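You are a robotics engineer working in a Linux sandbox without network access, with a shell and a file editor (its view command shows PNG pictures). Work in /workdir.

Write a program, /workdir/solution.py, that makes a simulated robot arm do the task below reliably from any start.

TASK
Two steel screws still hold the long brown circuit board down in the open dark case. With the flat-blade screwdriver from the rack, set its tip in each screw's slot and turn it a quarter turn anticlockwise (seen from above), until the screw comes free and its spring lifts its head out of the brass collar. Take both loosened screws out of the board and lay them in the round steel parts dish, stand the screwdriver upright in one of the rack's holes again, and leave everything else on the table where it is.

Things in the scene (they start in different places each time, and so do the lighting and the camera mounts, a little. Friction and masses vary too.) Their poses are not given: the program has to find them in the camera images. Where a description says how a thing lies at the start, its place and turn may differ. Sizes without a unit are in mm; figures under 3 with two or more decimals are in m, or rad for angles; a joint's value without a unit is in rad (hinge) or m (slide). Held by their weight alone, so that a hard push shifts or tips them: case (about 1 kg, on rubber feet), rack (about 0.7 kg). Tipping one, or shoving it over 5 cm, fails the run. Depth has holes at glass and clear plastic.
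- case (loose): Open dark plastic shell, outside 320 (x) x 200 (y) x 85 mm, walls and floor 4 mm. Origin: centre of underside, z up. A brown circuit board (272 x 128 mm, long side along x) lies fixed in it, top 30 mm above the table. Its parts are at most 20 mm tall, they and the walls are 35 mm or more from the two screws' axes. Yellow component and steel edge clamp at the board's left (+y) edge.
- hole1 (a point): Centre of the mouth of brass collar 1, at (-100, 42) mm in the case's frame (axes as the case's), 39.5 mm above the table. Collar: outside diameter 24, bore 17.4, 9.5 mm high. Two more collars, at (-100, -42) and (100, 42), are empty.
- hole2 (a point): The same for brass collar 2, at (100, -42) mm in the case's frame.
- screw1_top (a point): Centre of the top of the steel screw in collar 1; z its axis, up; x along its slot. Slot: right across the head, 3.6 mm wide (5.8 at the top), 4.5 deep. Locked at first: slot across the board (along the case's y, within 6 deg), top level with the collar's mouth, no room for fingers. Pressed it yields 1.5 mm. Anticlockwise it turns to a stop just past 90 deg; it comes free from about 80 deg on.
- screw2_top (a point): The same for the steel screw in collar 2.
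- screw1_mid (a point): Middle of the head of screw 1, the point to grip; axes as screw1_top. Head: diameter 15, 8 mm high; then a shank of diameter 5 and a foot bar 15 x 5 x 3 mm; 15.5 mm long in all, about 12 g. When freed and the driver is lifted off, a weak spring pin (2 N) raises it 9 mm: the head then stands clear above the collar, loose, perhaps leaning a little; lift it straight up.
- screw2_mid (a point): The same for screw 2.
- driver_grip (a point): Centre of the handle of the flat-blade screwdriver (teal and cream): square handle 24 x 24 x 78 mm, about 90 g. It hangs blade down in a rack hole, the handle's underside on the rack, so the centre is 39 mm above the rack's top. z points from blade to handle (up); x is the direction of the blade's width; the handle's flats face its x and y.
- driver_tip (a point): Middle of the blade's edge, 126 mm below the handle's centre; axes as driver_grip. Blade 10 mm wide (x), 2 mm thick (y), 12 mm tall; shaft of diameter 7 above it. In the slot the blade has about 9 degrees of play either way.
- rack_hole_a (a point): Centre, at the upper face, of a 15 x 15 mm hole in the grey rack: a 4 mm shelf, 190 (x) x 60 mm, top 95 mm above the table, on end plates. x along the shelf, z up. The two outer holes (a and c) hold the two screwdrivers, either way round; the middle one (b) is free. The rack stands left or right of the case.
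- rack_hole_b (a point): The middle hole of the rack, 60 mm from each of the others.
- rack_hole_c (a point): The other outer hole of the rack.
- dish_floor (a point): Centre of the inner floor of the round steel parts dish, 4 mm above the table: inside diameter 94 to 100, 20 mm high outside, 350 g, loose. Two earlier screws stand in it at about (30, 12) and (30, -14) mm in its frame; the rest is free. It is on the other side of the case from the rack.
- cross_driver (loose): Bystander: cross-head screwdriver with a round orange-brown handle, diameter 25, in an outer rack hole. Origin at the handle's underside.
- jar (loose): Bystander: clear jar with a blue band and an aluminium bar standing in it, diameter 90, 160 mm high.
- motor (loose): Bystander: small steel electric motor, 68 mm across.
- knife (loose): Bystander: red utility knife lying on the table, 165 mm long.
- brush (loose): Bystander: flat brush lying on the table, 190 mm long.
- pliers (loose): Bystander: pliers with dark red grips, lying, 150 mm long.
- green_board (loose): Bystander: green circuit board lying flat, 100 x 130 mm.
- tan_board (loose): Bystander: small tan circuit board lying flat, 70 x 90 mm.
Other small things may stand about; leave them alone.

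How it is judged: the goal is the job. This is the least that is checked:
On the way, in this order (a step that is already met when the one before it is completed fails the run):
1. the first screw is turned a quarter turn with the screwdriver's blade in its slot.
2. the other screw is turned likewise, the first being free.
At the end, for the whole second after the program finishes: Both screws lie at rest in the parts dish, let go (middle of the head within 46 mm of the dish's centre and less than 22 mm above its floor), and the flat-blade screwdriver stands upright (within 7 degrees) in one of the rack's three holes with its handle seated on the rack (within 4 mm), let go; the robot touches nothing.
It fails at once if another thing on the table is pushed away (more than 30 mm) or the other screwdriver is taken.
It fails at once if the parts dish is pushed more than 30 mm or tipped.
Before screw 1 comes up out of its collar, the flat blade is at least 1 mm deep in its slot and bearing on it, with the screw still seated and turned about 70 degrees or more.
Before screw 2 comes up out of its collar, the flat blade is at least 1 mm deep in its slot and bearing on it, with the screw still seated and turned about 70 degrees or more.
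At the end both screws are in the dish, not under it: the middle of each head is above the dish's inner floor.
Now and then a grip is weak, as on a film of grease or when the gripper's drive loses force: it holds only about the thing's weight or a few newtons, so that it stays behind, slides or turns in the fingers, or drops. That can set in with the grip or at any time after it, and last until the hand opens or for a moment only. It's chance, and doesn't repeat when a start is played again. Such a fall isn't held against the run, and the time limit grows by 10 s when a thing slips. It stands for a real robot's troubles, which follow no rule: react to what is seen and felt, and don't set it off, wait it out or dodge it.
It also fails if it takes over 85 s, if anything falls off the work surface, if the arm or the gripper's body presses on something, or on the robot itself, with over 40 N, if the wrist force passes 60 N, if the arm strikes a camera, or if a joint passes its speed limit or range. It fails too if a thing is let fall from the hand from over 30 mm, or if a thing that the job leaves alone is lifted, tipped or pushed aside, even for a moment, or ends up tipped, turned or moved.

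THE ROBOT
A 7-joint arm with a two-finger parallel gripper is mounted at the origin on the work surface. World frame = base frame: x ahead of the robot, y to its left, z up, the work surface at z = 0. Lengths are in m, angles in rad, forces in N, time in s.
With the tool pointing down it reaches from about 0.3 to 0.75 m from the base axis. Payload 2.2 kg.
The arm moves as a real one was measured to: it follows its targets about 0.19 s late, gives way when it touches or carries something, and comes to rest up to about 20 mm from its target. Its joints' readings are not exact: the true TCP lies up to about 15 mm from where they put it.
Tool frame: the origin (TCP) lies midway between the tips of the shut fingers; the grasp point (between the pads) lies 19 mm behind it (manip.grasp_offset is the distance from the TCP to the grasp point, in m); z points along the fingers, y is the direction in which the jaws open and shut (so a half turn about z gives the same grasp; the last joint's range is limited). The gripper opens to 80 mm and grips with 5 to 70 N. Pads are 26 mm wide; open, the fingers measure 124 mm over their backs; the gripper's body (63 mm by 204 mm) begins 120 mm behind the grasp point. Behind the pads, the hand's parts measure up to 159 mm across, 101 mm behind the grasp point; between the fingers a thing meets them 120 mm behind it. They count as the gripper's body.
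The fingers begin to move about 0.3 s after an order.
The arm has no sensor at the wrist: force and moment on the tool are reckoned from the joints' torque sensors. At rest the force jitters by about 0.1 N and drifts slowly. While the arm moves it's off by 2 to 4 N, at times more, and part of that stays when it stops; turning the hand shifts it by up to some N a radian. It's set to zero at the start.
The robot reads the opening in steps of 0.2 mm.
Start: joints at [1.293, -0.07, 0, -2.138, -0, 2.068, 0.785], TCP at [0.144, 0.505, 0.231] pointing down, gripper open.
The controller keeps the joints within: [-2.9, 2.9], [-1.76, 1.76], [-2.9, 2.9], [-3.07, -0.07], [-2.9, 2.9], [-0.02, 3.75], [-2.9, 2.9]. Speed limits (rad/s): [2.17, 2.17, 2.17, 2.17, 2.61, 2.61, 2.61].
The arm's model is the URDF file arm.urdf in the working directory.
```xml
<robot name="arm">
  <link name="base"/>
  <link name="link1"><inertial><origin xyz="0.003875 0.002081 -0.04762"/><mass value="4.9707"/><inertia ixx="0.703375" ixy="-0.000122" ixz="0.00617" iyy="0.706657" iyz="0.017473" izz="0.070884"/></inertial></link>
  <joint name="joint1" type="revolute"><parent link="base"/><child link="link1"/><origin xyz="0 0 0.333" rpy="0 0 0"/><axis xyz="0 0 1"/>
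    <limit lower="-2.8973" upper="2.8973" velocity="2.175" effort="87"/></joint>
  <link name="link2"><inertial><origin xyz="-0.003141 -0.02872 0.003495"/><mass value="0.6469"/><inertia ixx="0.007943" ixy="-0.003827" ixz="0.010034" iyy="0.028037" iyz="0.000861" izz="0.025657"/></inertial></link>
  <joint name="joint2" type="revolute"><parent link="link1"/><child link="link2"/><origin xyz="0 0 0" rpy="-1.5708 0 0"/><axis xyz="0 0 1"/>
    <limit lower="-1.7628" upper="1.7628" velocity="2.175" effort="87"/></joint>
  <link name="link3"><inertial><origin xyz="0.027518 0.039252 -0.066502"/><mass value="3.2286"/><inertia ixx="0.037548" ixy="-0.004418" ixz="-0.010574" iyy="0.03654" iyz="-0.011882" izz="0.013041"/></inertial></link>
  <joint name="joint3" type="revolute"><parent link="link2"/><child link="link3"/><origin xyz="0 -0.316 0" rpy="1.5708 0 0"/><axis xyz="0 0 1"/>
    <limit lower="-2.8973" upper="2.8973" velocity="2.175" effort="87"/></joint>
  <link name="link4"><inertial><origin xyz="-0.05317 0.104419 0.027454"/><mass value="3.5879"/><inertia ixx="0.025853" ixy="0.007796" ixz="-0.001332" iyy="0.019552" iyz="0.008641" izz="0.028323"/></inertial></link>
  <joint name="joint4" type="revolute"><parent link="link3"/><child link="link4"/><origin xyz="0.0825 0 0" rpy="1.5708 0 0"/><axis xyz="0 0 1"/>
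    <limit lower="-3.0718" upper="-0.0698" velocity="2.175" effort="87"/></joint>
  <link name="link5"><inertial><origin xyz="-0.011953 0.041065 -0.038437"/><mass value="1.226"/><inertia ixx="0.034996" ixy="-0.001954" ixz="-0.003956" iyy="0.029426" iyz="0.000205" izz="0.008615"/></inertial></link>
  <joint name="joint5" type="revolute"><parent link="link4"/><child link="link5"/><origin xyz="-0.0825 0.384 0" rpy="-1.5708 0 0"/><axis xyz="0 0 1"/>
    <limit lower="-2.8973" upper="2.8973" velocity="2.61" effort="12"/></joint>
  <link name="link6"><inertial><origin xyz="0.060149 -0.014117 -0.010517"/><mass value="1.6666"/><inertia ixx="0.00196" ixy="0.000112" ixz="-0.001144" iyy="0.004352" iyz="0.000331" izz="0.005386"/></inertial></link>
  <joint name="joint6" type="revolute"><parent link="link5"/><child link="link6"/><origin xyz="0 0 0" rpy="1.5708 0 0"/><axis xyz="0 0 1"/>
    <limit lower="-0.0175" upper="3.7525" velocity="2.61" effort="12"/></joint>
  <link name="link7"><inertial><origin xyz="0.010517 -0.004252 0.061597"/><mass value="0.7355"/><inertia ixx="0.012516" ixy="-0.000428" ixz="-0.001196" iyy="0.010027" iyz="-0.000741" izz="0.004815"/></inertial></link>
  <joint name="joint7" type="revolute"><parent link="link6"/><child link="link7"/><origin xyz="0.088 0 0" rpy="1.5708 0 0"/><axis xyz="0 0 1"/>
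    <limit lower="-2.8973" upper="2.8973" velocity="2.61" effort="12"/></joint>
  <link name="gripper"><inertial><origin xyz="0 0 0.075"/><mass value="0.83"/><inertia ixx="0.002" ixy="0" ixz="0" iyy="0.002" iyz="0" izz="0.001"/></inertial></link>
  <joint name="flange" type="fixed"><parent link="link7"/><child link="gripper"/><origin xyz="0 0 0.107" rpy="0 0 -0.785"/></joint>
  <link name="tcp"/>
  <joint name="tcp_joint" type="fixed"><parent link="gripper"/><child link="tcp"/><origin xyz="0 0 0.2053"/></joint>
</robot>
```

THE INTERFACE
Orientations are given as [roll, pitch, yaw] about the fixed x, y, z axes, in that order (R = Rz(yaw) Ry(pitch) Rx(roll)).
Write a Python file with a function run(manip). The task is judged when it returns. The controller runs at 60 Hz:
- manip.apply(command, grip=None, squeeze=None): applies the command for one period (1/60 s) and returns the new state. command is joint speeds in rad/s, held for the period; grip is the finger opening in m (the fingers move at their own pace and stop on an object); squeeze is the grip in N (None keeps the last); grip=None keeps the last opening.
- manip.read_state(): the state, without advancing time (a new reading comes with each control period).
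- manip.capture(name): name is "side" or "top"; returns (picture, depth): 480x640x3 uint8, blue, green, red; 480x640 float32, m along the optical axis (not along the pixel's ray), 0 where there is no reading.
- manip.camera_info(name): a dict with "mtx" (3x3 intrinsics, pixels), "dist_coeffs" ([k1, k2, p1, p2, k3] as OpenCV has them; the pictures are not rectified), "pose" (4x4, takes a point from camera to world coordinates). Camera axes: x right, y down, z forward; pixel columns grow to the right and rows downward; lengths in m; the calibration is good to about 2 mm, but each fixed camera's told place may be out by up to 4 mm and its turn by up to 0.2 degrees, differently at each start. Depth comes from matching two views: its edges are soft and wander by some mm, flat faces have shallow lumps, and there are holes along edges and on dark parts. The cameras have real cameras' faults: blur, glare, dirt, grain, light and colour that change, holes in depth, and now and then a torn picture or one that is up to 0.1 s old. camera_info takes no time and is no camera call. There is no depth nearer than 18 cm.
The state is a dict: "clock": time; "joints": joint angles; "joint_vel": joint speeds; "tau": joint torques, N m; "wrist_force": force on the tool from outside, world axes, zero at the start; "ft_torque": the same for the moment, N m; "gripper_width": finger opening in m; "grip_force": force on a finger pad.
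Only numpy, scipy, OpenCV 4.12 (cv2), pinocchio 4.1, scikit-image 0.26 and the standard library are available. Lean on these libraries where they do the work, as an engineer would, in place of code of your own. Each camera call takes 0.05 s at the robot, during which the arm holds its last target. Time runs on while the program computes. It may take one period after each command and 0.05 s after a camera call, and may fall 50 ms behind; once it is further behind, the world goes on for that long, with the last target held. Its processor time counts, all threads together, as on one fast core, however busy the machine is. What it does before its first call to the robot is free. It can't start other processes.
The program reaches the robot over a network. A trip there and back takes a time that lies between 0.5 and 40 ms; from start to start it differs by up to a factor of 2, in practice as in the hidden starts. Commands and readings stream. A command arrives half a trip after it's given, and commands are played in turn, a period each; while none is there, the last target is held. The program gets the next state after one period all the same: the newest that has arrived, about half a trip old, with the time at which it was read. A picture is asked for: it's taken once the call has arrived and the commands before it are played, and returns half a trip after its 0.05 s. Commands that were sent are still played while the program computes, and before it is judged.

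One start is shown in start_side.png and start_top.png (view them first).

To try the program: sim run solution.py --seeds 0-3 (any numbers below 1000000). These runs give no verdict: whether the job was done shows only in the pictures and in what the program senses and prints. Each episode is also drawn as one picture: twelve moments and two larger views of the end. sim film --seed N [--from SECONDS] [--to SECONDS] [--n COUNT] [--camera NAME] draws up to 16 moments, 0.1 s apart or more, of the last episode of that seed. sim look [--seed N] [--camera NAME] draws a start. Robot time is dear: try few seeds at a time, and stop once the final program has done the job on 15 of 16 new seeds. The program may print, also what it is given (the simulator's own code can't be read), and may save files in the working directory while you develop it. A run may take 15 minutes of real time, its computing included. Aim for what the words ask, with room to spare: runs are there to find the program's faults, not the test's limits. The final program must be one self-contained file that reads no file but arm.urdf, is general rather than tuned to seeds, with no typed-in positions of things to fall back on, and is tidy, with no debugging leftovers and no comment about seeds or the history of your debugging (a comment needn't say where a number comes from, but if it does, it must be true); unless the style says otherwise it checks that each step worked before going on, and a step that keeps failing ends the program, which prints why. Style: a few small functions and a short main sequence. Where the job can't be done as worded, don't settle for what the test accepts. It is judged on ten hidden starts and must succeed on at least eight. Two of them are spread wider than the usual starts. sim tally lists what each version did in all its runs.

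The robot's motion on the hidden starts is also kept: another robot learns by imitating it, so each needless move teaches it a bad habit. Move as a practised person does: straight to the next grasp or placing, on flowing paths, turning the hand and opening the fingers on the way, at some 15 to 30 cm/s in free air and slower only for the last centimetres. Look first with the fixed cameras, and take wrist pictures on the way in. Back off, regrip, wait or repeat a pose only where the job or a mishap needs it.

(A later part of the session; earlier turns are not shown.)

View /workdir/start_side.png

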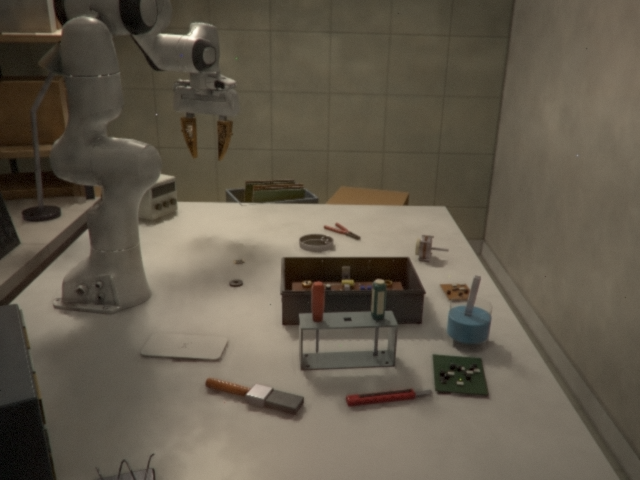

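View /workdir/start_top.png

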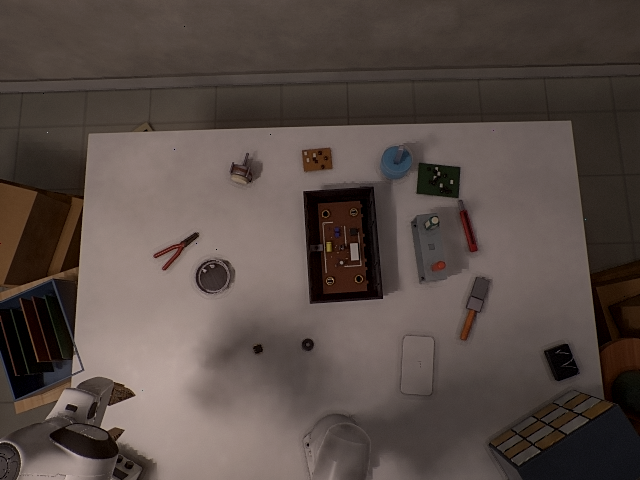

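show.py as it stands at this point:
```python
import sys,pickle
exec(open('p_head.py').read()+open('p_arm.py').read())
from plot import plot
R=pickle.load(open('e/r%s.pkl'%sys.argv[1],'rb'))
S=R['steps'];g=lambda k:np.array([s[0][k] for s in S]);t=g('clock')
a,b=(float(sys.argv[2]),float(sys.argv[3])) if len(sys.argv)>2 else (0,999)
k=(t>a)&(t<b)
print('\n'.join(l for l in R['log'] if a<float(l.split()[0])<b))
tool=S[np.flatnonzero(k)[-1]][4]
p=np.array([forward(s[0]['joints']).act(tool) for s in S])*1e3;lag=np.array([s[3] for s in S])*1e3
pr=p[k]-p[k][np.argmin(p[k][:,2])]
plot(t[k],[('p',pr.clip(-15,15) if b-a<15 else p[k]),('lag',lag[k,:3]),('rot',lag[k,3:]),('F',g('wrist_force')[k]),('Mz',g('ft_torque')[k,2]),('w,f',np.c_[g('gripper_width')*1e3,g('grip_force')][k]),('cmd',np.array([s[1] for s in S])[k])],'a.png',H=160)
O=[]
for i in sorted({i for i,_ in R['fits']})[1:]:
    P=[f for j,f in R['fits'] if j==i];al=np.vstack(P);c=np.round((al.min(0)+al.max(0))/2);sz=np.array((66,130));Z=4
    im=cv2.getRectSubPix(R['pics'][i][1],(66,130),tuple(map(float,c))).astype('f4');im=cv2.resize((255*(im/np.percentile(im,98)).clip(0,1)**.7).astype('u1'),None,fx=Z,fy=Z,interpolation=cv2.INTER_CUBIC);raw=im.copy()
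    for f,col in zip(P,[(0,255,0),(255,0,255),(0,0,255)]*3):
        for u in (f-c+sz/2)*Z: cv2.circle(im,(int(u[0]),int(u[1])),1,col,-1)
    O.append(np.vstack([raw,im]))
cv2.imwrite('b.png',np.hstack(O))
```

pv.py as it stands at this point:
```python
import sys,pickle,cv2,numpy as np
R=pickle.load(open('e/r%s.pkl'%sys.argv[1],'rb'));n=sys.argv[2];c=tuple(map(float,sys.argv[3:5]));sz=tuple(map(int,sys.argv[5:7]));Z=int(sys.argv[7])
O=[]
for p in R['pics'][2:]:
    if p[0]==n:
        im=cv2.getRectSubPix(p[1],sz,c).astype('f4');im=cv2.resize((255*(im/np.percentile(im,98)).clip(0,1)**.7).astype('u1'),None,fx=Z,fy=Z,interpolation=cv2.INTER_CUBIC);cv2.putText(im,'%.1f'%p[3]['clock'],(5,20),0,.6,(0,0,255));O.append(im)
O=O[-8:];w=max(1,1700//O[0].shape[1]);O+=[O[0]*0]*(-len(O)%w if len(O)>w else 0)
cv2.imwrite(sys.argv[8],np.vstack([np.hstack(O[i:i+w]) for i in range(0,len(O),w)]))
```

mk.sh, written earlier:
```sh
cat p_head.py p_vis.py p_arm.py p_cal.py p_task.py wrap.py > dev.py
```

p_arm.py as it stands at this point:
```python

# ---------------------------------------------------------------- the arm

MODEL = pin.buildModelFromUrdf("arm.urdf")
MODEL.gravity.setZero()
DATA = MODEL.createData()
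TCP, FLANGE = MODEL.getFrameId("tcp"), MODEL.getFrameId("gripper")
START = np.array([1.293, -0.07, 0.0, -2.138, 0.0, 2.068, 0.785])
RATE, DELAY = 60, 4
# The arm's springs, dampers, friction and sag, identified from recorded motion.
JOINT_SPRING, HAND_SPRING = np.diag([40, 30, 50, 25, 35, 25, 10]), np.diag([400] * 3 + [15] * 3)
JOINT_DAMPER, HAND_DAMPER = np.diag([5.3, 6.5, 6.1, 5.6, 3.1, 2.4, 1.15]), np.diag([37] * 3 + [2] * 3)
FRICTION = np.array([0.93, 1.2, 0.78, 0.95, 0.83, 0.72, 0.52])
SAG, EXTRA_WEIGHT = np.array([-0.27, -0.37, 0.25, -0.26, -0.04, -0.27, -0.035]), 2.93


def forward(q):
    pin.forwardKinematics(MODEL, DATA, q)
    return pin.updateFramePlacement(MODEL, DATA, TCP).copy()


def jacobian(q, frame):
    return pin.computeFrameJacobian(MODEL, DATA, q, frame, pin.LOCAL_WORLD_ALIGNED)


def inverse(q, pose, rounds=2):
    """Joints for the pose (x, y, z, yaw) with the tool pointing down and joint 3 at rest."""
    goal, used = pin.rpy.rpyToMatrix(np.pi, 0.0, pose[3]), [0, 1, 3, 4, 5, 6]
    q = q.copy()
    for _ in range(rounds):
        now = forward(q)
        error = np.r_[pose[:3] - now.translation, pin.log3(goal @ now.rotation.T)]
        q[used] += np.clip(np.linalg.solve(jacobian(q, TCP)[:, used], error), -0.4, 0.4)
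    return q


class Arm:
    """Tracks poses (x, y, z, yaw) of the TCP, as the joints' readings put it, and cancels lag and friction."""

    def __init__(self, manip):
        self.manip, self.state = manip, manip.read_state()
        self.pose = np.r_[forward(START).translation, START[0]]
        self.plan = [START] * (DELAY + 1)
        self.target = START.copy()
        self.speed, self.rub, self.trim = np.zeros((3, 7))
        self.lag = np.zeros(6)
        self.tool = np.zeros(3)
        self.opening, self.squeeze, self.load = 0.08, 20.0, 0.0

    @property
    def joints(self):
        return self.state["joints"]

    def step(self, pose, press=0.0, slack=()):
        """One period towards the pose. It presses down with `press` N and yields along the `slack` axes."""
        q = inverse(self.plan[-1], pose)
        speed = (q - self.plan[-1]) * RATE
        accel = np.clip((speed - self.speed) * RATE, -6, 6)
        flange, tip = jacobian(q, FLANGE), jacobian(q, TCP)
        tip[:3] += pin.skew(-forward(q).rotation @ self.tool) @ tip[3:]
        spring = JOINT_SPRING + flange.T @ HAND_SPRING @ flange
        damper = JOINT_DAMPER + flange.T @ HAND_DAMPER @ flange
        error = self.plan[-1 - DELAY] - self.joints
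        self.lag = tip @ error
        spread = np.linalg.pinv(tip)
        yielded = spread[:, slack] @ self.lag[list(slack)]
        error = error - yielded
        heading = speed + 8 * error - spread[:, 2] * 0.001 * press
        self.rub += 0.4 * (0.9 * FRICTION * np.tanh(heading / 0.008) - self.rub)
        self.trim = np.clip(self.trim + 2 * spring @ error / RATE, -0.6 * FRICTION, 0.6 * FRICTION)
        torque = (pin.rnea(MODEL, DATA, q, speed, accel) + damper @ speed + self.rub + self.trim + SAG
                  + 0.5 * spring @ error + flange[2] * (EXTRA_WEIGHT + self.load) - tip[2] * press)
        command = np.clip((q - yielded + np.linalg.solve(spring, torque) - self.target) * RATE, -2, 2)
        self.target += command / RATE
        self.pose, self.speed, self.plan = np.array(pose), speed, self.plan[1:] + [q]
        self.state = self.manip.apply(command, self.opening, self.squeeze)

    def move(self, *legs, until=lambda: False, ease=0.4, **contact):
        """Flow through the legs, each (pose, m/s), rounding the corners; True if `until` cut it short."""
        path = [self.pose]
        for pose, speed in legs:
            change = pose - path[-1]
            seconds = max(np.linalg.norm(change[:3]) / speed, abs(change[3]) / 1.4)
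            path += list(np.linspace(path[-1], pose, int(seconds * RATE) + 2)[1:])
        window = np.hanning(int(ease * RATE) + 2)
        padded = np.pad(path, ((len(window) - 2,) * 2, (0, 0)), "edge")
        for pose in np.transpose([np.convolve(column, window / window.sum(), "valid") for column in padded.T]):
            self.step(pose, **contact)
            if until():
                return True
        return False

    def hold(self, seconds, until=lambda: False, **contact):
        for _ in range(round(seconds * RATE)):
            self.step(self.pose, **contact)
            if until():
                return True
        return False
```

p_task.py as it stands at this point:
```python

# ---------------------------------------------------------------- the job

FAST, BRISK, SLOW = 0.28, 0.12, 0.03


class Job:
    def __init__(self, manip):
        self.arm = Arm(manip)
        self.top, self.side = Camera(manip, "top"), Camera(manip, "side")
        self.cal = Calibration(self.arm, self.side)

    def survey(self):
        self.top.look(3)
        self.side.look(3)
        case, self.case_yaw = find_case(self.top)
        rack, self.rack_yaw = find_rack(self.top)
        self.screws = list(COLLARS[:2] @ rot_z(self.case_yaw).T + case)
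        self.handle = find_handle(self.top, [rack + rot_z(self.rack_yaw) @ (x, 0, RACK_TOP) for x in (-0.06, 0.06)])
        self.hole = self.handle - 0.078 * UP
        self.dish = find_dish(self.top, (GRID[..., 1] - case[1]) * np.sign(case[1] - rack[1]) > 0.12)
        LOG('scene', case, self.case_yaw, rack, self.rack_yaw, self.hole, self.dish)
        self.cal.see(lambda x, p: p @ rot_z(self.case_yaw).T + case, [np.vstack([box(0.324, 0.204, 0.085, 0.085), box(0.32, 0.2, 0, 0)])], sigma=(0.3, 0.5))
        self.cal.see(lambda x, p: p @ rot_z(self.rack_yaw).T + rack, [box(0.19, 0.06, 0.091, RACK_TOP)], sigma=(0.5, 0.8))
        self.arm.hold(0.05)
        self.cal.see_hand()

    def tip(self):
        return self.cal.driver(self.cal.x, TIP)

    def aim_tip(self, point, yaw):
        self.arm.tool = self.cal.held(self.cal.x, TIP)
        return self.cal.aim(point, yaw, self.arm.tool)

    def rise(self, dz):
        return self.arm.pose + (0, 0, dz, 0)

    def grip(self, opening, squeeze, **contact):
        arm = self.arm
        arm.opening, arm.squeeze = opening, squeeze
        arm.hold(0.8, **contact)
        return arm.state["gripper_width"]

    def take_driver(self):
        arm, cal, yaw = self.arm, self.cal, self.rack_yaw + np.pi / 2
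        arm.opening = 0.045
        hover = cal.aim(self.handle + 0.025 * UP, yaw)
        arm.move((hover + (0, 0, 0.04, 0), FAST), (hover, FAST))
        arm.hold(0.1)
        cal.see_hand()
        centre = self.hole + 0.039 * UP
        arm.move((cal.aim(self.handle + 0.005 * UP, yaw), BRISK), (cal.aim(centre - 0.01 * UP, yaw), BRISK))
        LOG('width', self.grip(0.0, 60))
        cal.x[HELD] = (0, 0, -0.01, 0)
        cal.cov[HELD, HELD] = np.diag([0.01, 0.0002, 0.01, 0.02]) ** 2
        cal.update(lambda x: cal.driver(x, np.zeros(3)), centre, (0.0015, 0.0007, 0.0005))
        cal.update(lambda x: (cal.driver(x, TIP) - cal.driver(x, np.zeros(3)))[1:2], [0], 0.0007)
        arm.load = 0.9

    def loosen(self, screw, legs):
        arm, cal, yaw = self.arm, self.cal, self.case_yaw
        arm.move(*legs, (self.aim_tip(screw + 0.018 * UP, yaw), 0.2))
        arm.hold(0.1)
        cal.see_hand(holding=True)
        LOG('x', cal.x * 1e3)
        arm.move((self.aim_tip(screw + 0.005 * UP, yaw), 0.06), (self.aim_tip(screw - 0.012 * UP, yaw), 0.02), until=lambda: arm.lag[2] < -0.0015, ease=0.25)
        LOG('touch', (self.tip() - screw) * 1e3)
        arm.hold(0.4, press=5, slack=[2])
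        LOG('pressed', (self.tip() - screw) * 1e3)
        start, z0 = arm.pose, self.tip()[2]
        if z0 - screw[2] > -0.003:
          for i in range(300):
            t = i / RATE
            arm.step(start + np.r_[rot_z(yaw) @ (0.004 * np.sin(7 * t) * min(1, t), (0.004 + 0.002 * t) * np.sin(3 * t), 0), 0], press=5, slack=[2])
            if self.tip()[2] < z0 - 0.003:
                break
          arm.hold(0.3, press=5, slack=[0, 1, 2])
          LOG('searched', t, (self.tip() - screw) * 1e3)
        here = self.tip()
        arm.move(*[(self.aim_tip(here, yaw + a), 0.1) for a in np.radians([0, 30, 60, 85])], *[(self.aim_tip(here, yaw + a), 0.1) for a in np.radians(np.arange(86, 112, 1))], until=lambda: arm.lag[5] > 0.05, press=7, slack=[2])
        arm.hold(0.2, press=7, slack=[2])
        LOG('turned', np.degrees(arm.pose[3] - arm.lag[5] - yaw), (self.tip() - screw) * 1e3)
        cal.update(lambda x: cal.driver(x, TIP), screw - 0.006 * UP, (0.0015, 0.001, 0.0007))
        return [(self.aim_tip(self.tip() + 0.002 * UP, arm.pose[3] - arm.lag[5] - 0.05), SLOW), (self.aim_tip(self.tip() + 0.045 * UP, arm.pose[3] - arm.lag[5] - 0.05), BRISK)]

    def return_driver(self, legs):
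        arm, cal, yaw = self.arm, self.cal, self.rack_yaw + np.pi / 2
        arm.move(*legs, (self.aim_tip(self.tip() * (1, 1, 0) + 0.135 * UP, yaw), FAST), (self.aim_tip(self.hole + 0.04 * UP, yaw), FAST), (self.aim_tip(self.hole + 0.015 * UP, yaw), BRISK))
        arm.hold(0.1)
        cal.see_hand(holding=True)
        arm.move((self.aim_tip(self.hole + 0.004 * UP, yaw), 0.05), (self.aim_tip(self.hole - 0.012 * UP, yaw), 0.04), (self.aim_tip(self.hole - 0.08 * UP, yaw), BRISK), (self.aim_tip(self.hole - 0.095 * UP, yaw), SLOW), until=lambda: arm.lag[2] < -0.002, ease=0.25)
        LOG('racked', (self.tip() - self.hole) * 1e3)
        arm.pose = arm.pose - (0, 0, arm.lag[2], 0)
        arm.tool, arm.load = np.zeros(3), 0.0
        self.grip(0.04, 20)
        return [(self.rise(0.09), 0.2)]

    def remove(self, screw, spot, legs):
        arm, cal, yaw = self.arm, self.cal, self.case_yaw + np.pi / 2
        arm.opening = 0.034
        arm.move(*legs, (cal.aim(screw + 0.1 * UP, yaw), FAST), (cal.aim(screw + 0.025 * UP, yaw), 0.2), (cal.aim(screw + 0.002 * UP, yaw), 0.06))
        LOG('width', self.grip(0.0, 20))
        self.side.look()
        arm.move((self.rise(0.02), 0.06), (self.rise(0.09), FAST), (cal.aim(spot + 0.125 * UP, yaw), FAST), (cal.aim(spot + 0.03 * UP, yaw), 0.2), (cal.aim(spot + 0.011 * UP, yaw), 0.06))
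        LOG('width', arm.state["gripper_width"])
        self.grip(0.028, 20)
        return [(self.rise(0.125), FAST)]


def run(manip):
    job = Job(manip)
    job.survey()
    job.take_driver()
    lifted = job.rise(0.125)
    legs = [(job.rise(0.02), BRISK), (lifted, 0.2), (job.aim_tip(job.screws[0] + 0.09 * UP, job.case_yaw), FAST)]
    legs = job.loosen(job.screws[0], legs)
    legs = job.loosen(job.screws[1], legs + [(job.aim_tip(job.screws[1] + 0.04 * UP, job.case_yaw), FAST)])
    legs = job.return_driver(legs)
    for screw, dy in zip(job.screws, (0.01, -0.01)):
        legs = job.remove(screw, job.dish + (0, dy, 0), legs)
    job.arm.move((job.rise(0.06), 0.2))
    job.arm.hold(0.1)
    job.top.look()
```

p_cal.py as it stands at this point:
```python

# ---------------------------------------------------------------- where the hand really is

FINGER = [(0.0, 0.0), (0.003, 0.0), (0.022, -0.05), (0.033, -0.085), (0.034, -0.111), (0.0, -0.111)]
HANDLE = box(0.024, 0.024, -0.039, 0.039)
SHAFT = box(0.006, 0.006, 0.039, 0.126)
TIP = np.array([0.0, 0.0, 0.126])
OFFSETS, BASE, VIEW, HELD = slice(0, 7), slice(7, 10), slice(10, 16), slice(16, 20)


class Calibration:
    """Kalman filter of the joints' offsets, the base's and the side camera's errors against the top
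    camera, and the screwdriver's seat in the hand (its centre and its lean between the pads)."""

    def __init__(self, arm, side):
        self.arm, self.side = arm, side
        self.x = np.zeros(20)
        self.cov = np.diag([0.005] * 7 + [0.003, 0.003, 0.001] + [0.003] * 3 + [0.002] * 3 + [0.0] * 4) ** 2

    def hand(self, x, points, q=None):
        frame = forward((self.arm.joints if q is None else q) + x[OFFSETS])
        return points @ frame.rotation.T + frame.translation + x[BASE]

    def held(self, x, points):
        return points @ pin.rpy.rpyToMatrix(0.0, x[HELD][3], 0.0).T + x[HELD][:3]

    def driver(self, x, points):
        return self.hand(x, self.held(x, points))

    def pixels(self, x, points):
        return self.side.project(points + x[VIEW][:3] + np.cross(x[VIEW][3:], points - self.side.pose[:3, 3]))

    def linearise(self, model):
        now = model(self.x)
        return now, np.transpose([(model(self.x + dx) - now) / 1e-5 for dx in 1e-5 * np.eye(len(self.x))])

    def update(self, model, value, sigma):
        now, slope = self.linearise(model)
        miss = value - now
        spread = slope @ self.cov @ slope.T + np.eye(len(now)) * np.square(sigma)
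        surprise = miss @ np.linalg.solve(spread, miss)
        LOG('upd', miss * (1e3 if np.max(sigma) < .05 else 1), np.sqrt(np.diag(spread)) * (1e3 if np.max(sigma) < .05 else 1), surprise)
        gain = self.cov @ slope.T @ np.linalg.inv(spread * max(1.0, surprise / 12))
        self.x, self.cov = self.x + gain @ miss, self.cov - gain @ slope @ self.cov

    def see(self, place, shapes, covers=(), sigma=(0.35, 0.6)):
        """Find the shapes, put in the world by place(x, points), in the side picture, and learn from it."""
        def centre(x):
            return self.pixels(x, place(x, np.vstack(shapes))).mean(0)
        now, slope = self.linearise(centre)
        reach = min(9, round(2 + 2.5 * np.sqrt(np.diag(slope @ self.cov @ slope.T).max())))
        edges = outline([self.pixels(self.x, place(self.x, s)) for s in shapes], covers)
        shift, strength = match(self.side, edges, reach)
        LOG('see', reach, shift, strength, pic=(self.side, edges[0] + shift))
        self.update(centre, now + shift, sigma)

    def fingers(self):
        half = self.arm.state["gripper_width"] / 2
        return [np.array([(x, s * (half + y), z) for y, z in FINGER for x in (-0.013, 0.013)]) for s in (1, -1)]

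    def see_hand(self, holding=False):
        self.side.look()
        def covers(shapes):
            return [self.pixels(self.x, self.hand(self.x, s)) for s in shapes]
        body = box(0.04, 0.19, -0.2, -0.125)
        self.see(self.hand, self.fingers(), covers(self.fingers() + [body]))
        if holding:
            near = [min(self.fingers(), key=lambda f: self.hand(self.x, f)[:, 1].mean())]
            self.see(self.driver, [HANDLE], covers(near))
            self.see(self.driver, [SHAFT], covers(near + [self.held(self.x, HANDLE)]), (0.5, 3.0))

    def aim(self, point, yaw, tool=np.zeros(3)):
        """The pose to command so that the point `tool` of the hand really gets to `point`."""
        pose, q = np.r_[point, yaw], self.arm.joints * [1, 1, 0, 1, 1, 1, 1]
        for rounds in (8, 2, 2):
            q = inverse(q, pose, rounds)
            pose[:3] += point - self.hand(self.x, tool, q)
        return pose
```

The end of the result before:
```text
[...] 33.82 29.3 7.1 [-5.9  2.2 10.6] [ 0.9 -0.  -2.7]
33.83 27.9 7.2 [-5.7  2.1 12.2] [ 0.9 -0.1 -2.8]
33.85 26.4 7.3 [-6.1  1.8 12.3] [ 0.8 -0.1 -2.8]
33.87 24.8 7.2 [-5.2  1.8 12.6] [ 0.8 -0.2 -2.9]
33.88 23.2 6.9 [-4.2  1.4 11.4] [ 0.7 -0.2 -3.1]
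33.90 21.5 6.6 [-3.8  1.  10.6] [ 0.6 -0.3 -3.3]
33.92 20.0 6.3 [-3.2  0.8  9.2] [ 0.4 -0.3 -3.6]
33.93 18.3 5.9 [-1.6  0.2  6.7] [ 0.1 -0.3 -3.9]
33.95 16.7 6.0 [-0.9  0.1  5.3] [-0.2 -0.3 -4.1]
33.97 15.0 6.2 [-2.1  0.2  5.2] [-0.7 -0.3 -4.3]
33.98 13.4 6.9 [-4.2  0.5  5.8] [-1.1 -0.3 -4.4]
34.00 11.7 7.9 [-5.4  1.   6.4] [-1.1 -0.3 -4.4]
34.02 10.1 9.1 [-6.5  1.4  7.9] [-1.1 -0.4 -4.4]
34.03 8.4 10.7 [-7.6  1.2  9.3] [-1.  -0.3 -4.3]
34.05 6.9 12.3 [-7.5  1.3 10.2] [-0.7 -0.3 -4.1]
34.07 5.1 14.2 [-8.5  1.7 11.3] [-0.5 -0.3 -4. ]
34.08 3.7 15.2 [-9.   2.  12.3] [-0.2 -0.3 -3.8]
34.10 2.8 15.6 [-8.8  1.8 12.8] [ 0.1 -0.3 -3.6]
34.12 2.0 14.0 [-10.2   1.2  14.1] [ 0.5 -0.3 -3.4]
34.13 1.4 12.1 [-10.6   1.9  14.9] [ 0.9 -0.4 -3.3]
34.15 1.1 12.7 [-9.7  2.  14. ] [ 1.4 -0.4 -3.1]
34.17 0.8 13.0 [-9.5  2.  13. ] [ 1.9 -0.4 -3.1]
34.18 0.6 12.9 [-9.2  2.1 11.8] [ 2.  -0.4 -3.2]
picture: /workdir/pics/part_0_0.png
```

```bash
cd /workdir; sim film --seed 0 --from 21 --to 29 --n 2 --camera top;  python show.py 3585895 15.5 19.8
```

View /workdir/a.png

```bash
cd /workdir; ls -t pics | head -3; sim film --seed 0 --camera foo
```

```text
picture: /workdir/pics/part_1_0.png
16.37 searched 1.167 [ 1.872 -0.173 -3.912]
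18.62 turned 111.160 [ 2.16   0.068 -4.144]
18.62 upd [-2.16  -0.068 -1.856] [1.831 1.738 0.857] 5.993
```

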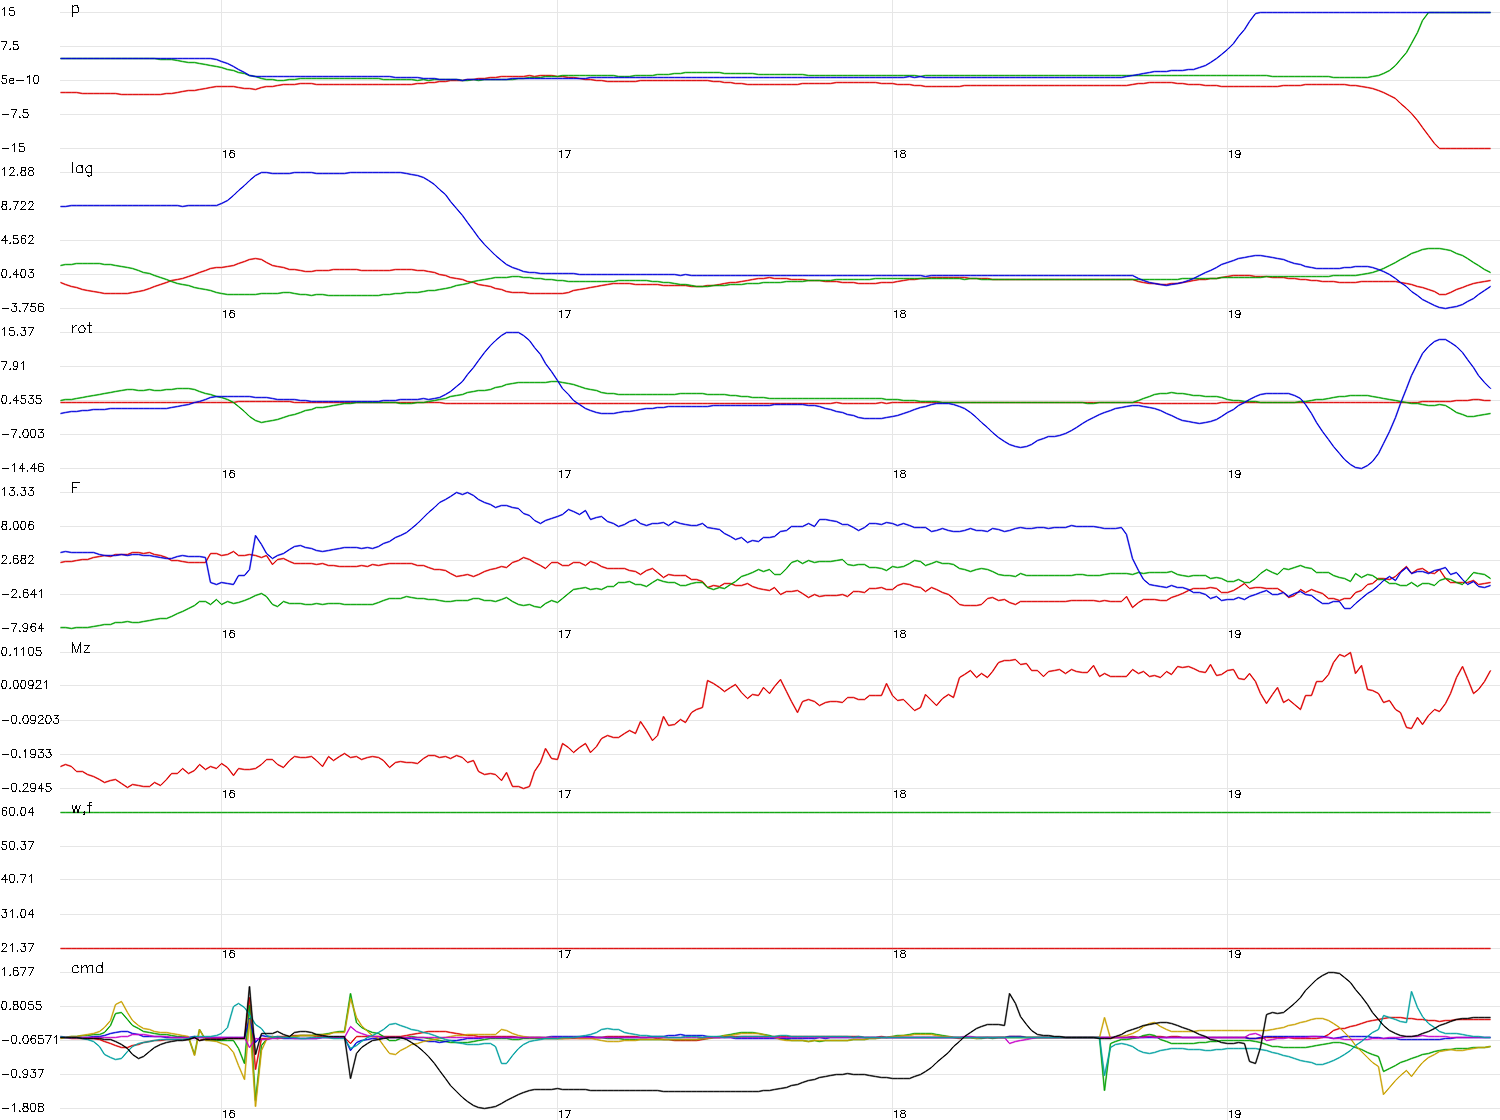

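```text
part_1_0.png
part_0_0.png
film_19_0.png
refused: cameras: side, top
```

```bash
cd /workdir; python -c "
import cv2
a=cv2.imread('pics/part_1_0.png');print(a.shape);cv2.imwrite('b.png',cv2.resize(a,None,fx=1500/a.shape[1],fy=1500/a.shape[1],interpolation=cv2.INTER_CUBIC))"
```

View /workdir/b.png

```text
(450, 1200, 3)
```

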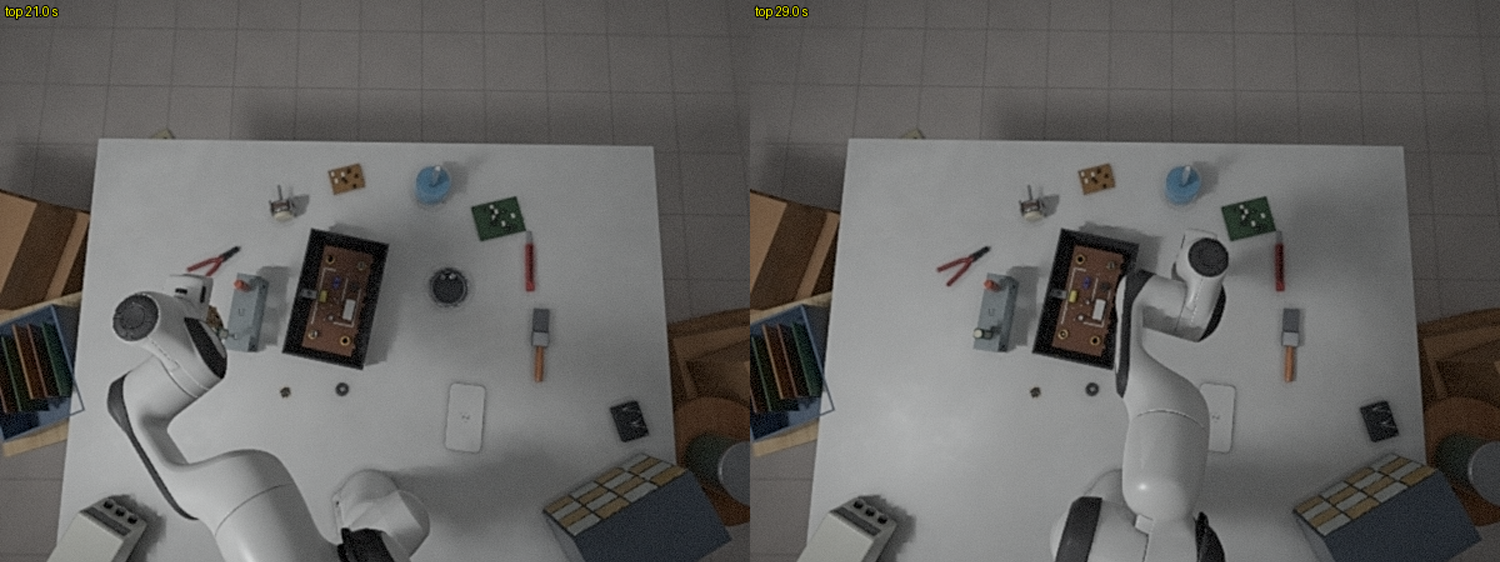

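```bash
cd /workdir; python pv.py 3585895 top 394 245 50 50 9 c.png; python -c "
import cv2,numpy as np
a=cv2.imread('pics/part_1_0.png');b=np.hstack([cv2.resize(a[170:300,x:x+150],None,fx=5,fy=5,interpolation=cv2.INTER_CUBIC) for x in (165,765)]);b=(255*(b/160).clip(0,1)**.7).astype('u1')
c=cv2.imread('c.png');cv2.imwrite('b.png',np.vstack([b,np.pad(c,((0,0),(0,1500-c.shape[1]),(0,0)))]))"
```

View /workdir/b.png

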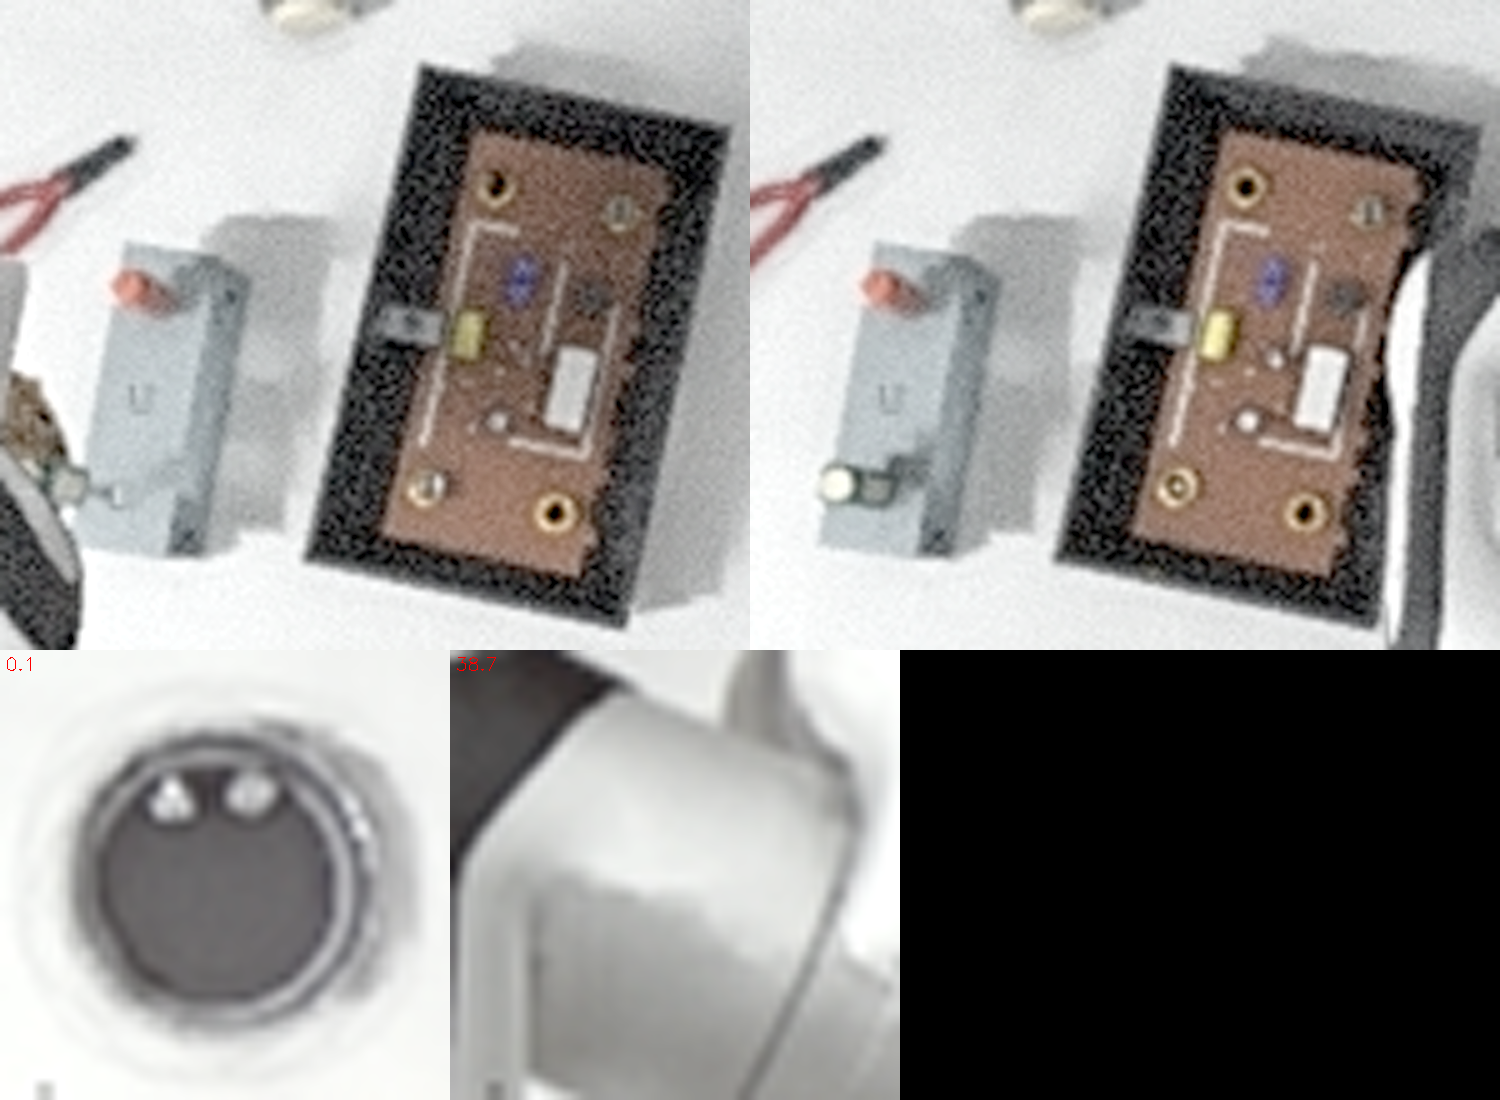

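```bash
cd /workdir; python show.py 3585895 23 39; sim film --seed 0 --from 31 --to 40 --n 4 >/dev/null; python -c "
import cv2,numpy as np,glob,os
a=cv2.imread(max(glob.glob('pics/part*'),key=os.path.getmtime));print(a.shape)
h,w=a.shape[0]//2,a.shape[1]//2
cv2.imwrite('b.png',np.vstack([np.hstack([cv2.resize(a[y+int(h*.35):y+int(h*.72),x+int(w*.33):x+int(w*.63)],None,fx=4,fy=4,interpolation=cv2.INTER_CUBIC) for x in (0,w)]) for y in (0,h)]))"
```

View /workdir/a.png

View /workdir/b.png

```text
23.02 racked [  1.011   0.474 -85.607]
26.95 width 0.000
30.17 width 0.000
34.23 width 0.000
37.02 width 0.000
(900, 1200, 3)
```

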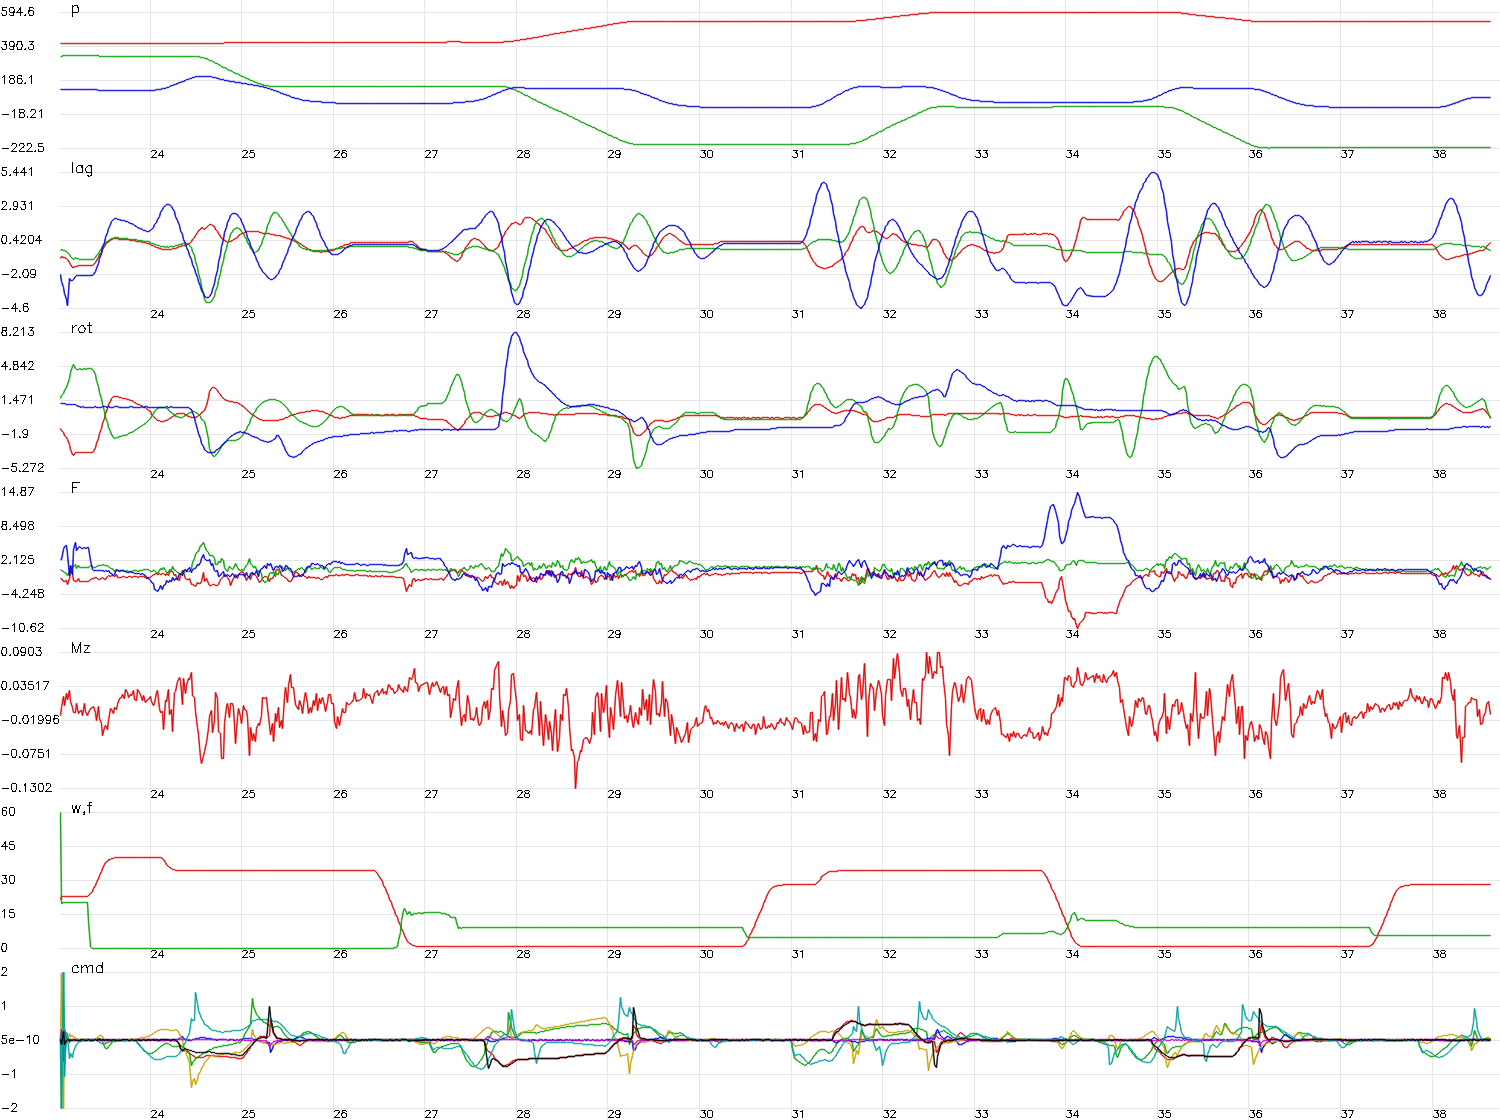

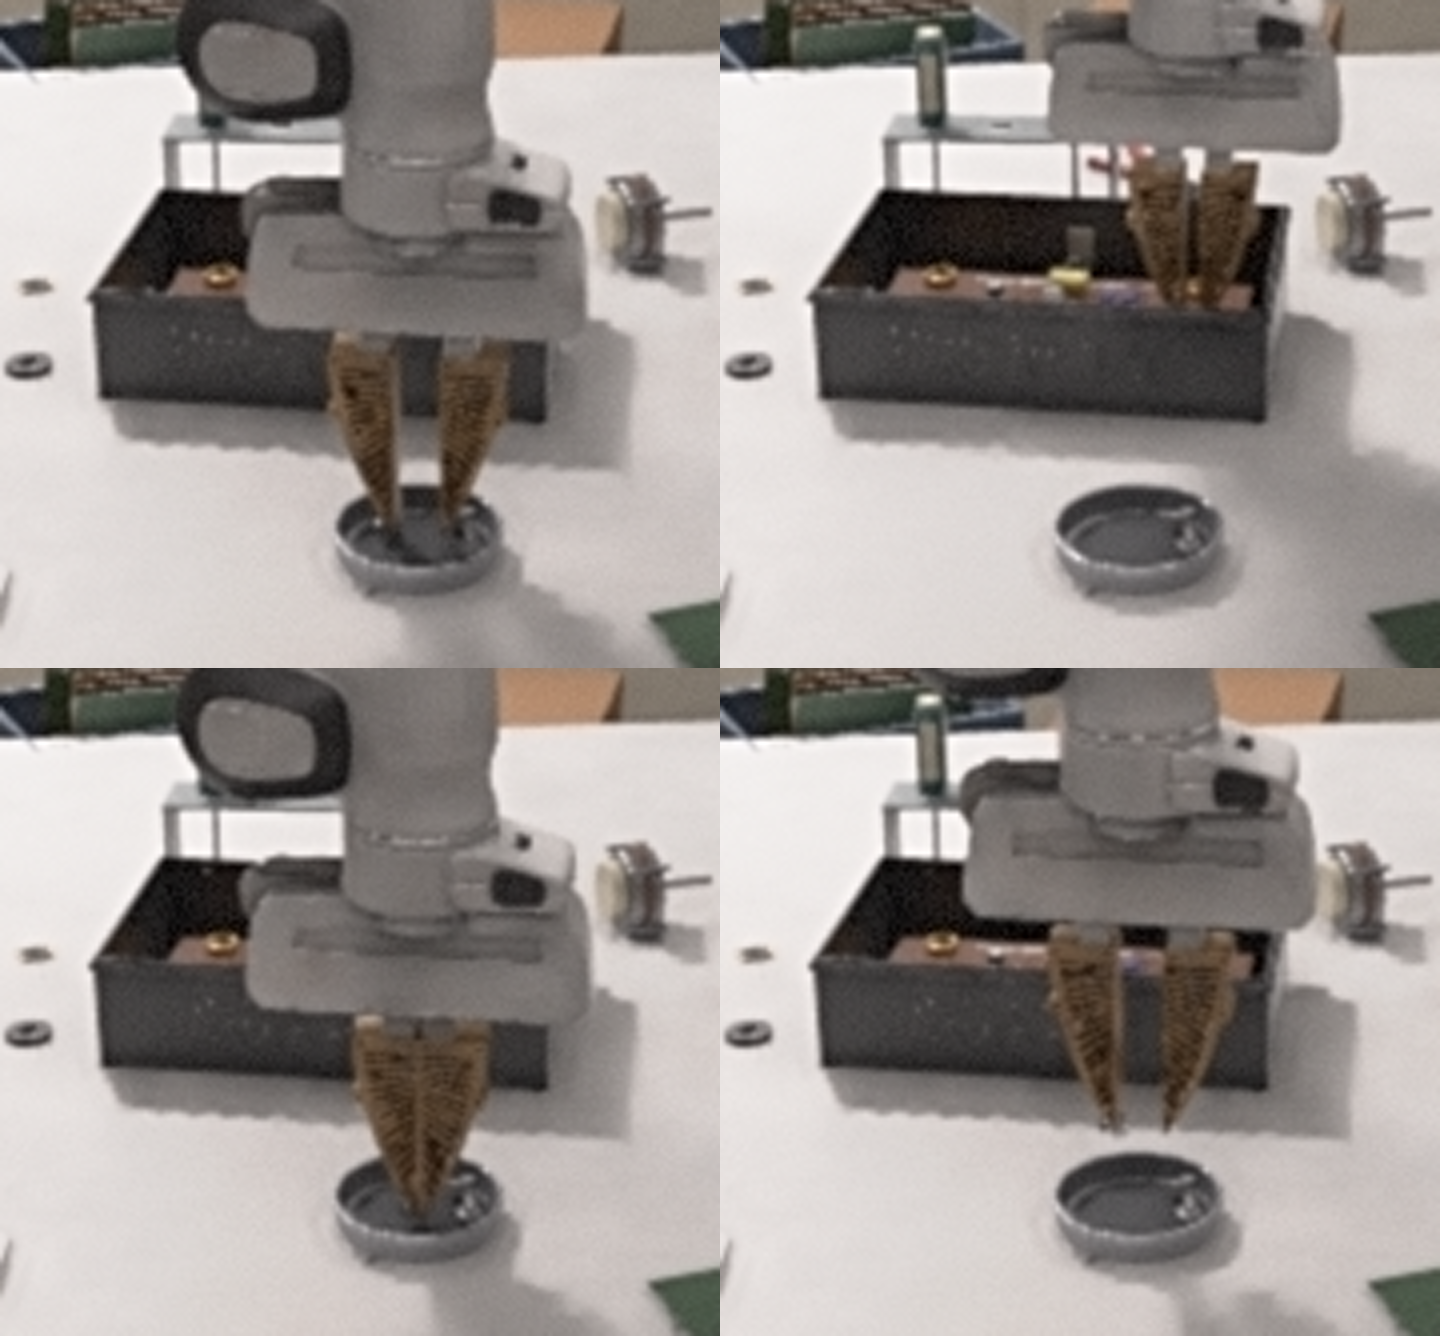

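```bash
cd /workdir; python - <<'E'
s=open('p_arm.py').read()
s=s.replace("MODEL.gravity.setZero()\n","MODEL.gravity.setZero()\nMODEL.armature = np.array([0.2, 0.3, 0.2, 0.25, 0.07, 0.07, 0.06])\n")
s=s.replace("damper @ speed +","damper @ (speed + accel / RATE / 2) +").replace("0.5 * spring @ error","0.3 * spring @ error")
s=s.replace("        self.lag = np.zeros(6)\n","        self.lag = np.zeros(6)\n        self.forces = [0.0] * 20\n")
s=s.replace("""self.squeeze)

    def move""","""self.squeeze)
        self.forces = self.forces[1:] + [self.state["wrist_force"][2]]

    def touches(self):
        return min(self.forces[-2:]) - np.median(self.forces[:-4]) > 3.0 and self.lag[2] < 0 or self.lag[2] < -0.005

    def move""")
open('p_arm.py','w').write(s)
s=open('p_task.py').read()
s=s.replace("until=lambda: arm.lag[2] < -0.0015, ease=0.25","until=arm.touches, ease=0.3").replace("until=lambda: arm.lag[2] < -0.002, ease=0.25","until=arm.touches, ease=0.3")
s=s.replace("self.grip(0.0, 20))","self.grip(0.006, 6), arm.state['grip_force'])").replace("86, 112","86, 108").replace("arm.hold(0.4, press=5","arm.hold(0.25, press=5")
s=s.replace("(self.aim_tip(self.tip() + 0.002 * UP, arm.pose[3] - arm.lag[5] - 0.05), SLOW)","(self.aim_tip(self.tip() + 0.017 * UP, arm.pose[3] - arm.lag[5] - 0.08), 0.04)").replace("arm.lag[5] - 0.05), BRISK","arm.lag[5] - 0.08), BRISK")
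s=s.replace("        LOG('racked'","        self.top.look()\n        LOG('racked'").replace("        arm.hold(0.1)\n        cal.see_hand()","        arm.hold(0.1)\n        self.top.look()\n        cal.see_hand()")
s=s.replace("job.arm.move((job.rise(0.06), 0.2))","job.arm.move((job.rise(0.2), 0.2),(np.array([.3,.4*np.sign(job.dish[1]-job.screws[0][1]),.25,1.3]),.3))")
open('p_task.py','w').write(s)
s=open('p_cal.py').read()
s=s.replace("(0.034, -0.111), (0.0, -0.111)","(0.035, -0.117), (0.0, -0.117)").replace("self.see(self.driver, [HANDLE], covers(near))","self.see(self.driver, [HANDLE], covers(near), (0.4, 3.0))")
open('p_cal.py','w').write(s)
E
sh mk.sh; sim run dev.py --seeds 1-4
```

```text
seed 1: ran (43.75 s, 0.34 s of it while the program computed)
  peaks (forces smoothed over 0.04 s; joint_speed as a share of its limit): {'wrist_N': 12.95, 'joint_speed': 0.64}
  printed:
    KEY 3604226
    6.33 width 0.022
    10.62 touch [ 1.357 -0.025 -6.298]
    10.87 pressed [ 1.151 -0.073 -6.448]
    12.95 turned 106.961 [ 0.738 -0.238 -6.589]
    16.63 touch [ 1.284  0.036 -5.063]
    16.88 pressed [ 1.104  0.033 -5.248]
    18.97 turned 106.952 [-1.345 -0.519 -5.503]
    24.12 racked [  0.423  -0.358 -87.122]
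    28.78 width 0.012 6.000
    31.68 width 0.012
    36.20 width 0.012 6.000
    39.28 width 0.012
seed 2: ran (41.74 s, 0.33 s of it while the program computed)
  peaks (forces smoothed over 0.04 s; joint_speed as a share of its limit): {'wrist_N': 9.83, 'joint_speed': 0.54}
  printed:
    KEY 3564883
    4.87 width 0.022
    9.00 touch [ 0.908 -0.141 -7.024]
    9.25 pressed [ 0.818 -0.147 -7.169]
    11.33 turned 106.983 [ 0.196 -0.048 -7.309]
    15.07 touch [ 0.63   0.204 -5.765]
    15.32 pressed [ 0.587  0.214 -5.984]
    17.40 turned 106.964 [-1.362  0.401 -6.105]
    22.70 racked [  1.243   0.758 -86.713]
    27.30 width 0.012 6.000
    30.30 width 0.012
    34.28 width 0.012 6.000
    36.97 width 0.012
seed 3: ran (41.7 s, 0.36 s of it while the program computed)
  peaks (forces smoothed over 0.04 s; joint_speed as a share of its limit): {'wrist_N': 12.14, 'joint_speed': 0.71}
  printed:
    KEY 3856261
    6.28 width 0.022
    10.24 touch [ 1.585  0.579 -6.04 ]
    10.49 pressed [ 1.249  0.541 -6.229]
    12.57 turned 106.925 [ 0.885  0.172 -6.517]
    16.27 touch [ 1.225  0.093 -5.52 ]
    16.52 pressed [ 1.078  0.117 -5.762]
    18.61 turned 106.915 [-0.797 -0.195 -5.951]
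    23.01 racked [  1.18   -0.234 -86.827]
    27.29 width 0.008 6.226
    29.74 width 0.008
    34.08 width 0.012 0.889
    36.99 width 0.006
seed 4: ran (43.58 s, 0.36 s of it while the program computed)
  peaks (forces smoothed over 0.04 s; joint_speed as a share of its limit): {'wrist_N': 9.21, 'joint_speed': 0.63}
  printed:
    KEY 3767021
    6.50 width 0.022
    10.92 touch [ 0.64   0.62  -7.614]
    11.17 pressed [ 0.523  0.59  -7.742]
    13.25 turned 106.903 [ 1.161  0.119 -7.917]
    16.93 touch [ 0.548 -0.568 -5.08 ]
    17.18 pressed [ 0.581 -0.553 -5.26 ]
    19.27 turned 106.985 [ 0.702 -0.314 -5.439]
    23.90 racked [  0.303   0.162 -86.797]
    28.73 width 0.010 6.022
    31.42 width 0.010
    36.05 width 0.011 6.014
    39.27 width 0.010
seed 1 drawn, picture: /workdir/pics/film_23_1.png
seed 2 drawn, picture: /workdir/pics/film_23_2.png
seed 3 drawn, picture: /workdir/pics/film_23_3.png
seed 4 drawn, picture: /workdir/pics/film_23_4.png
4 run
```

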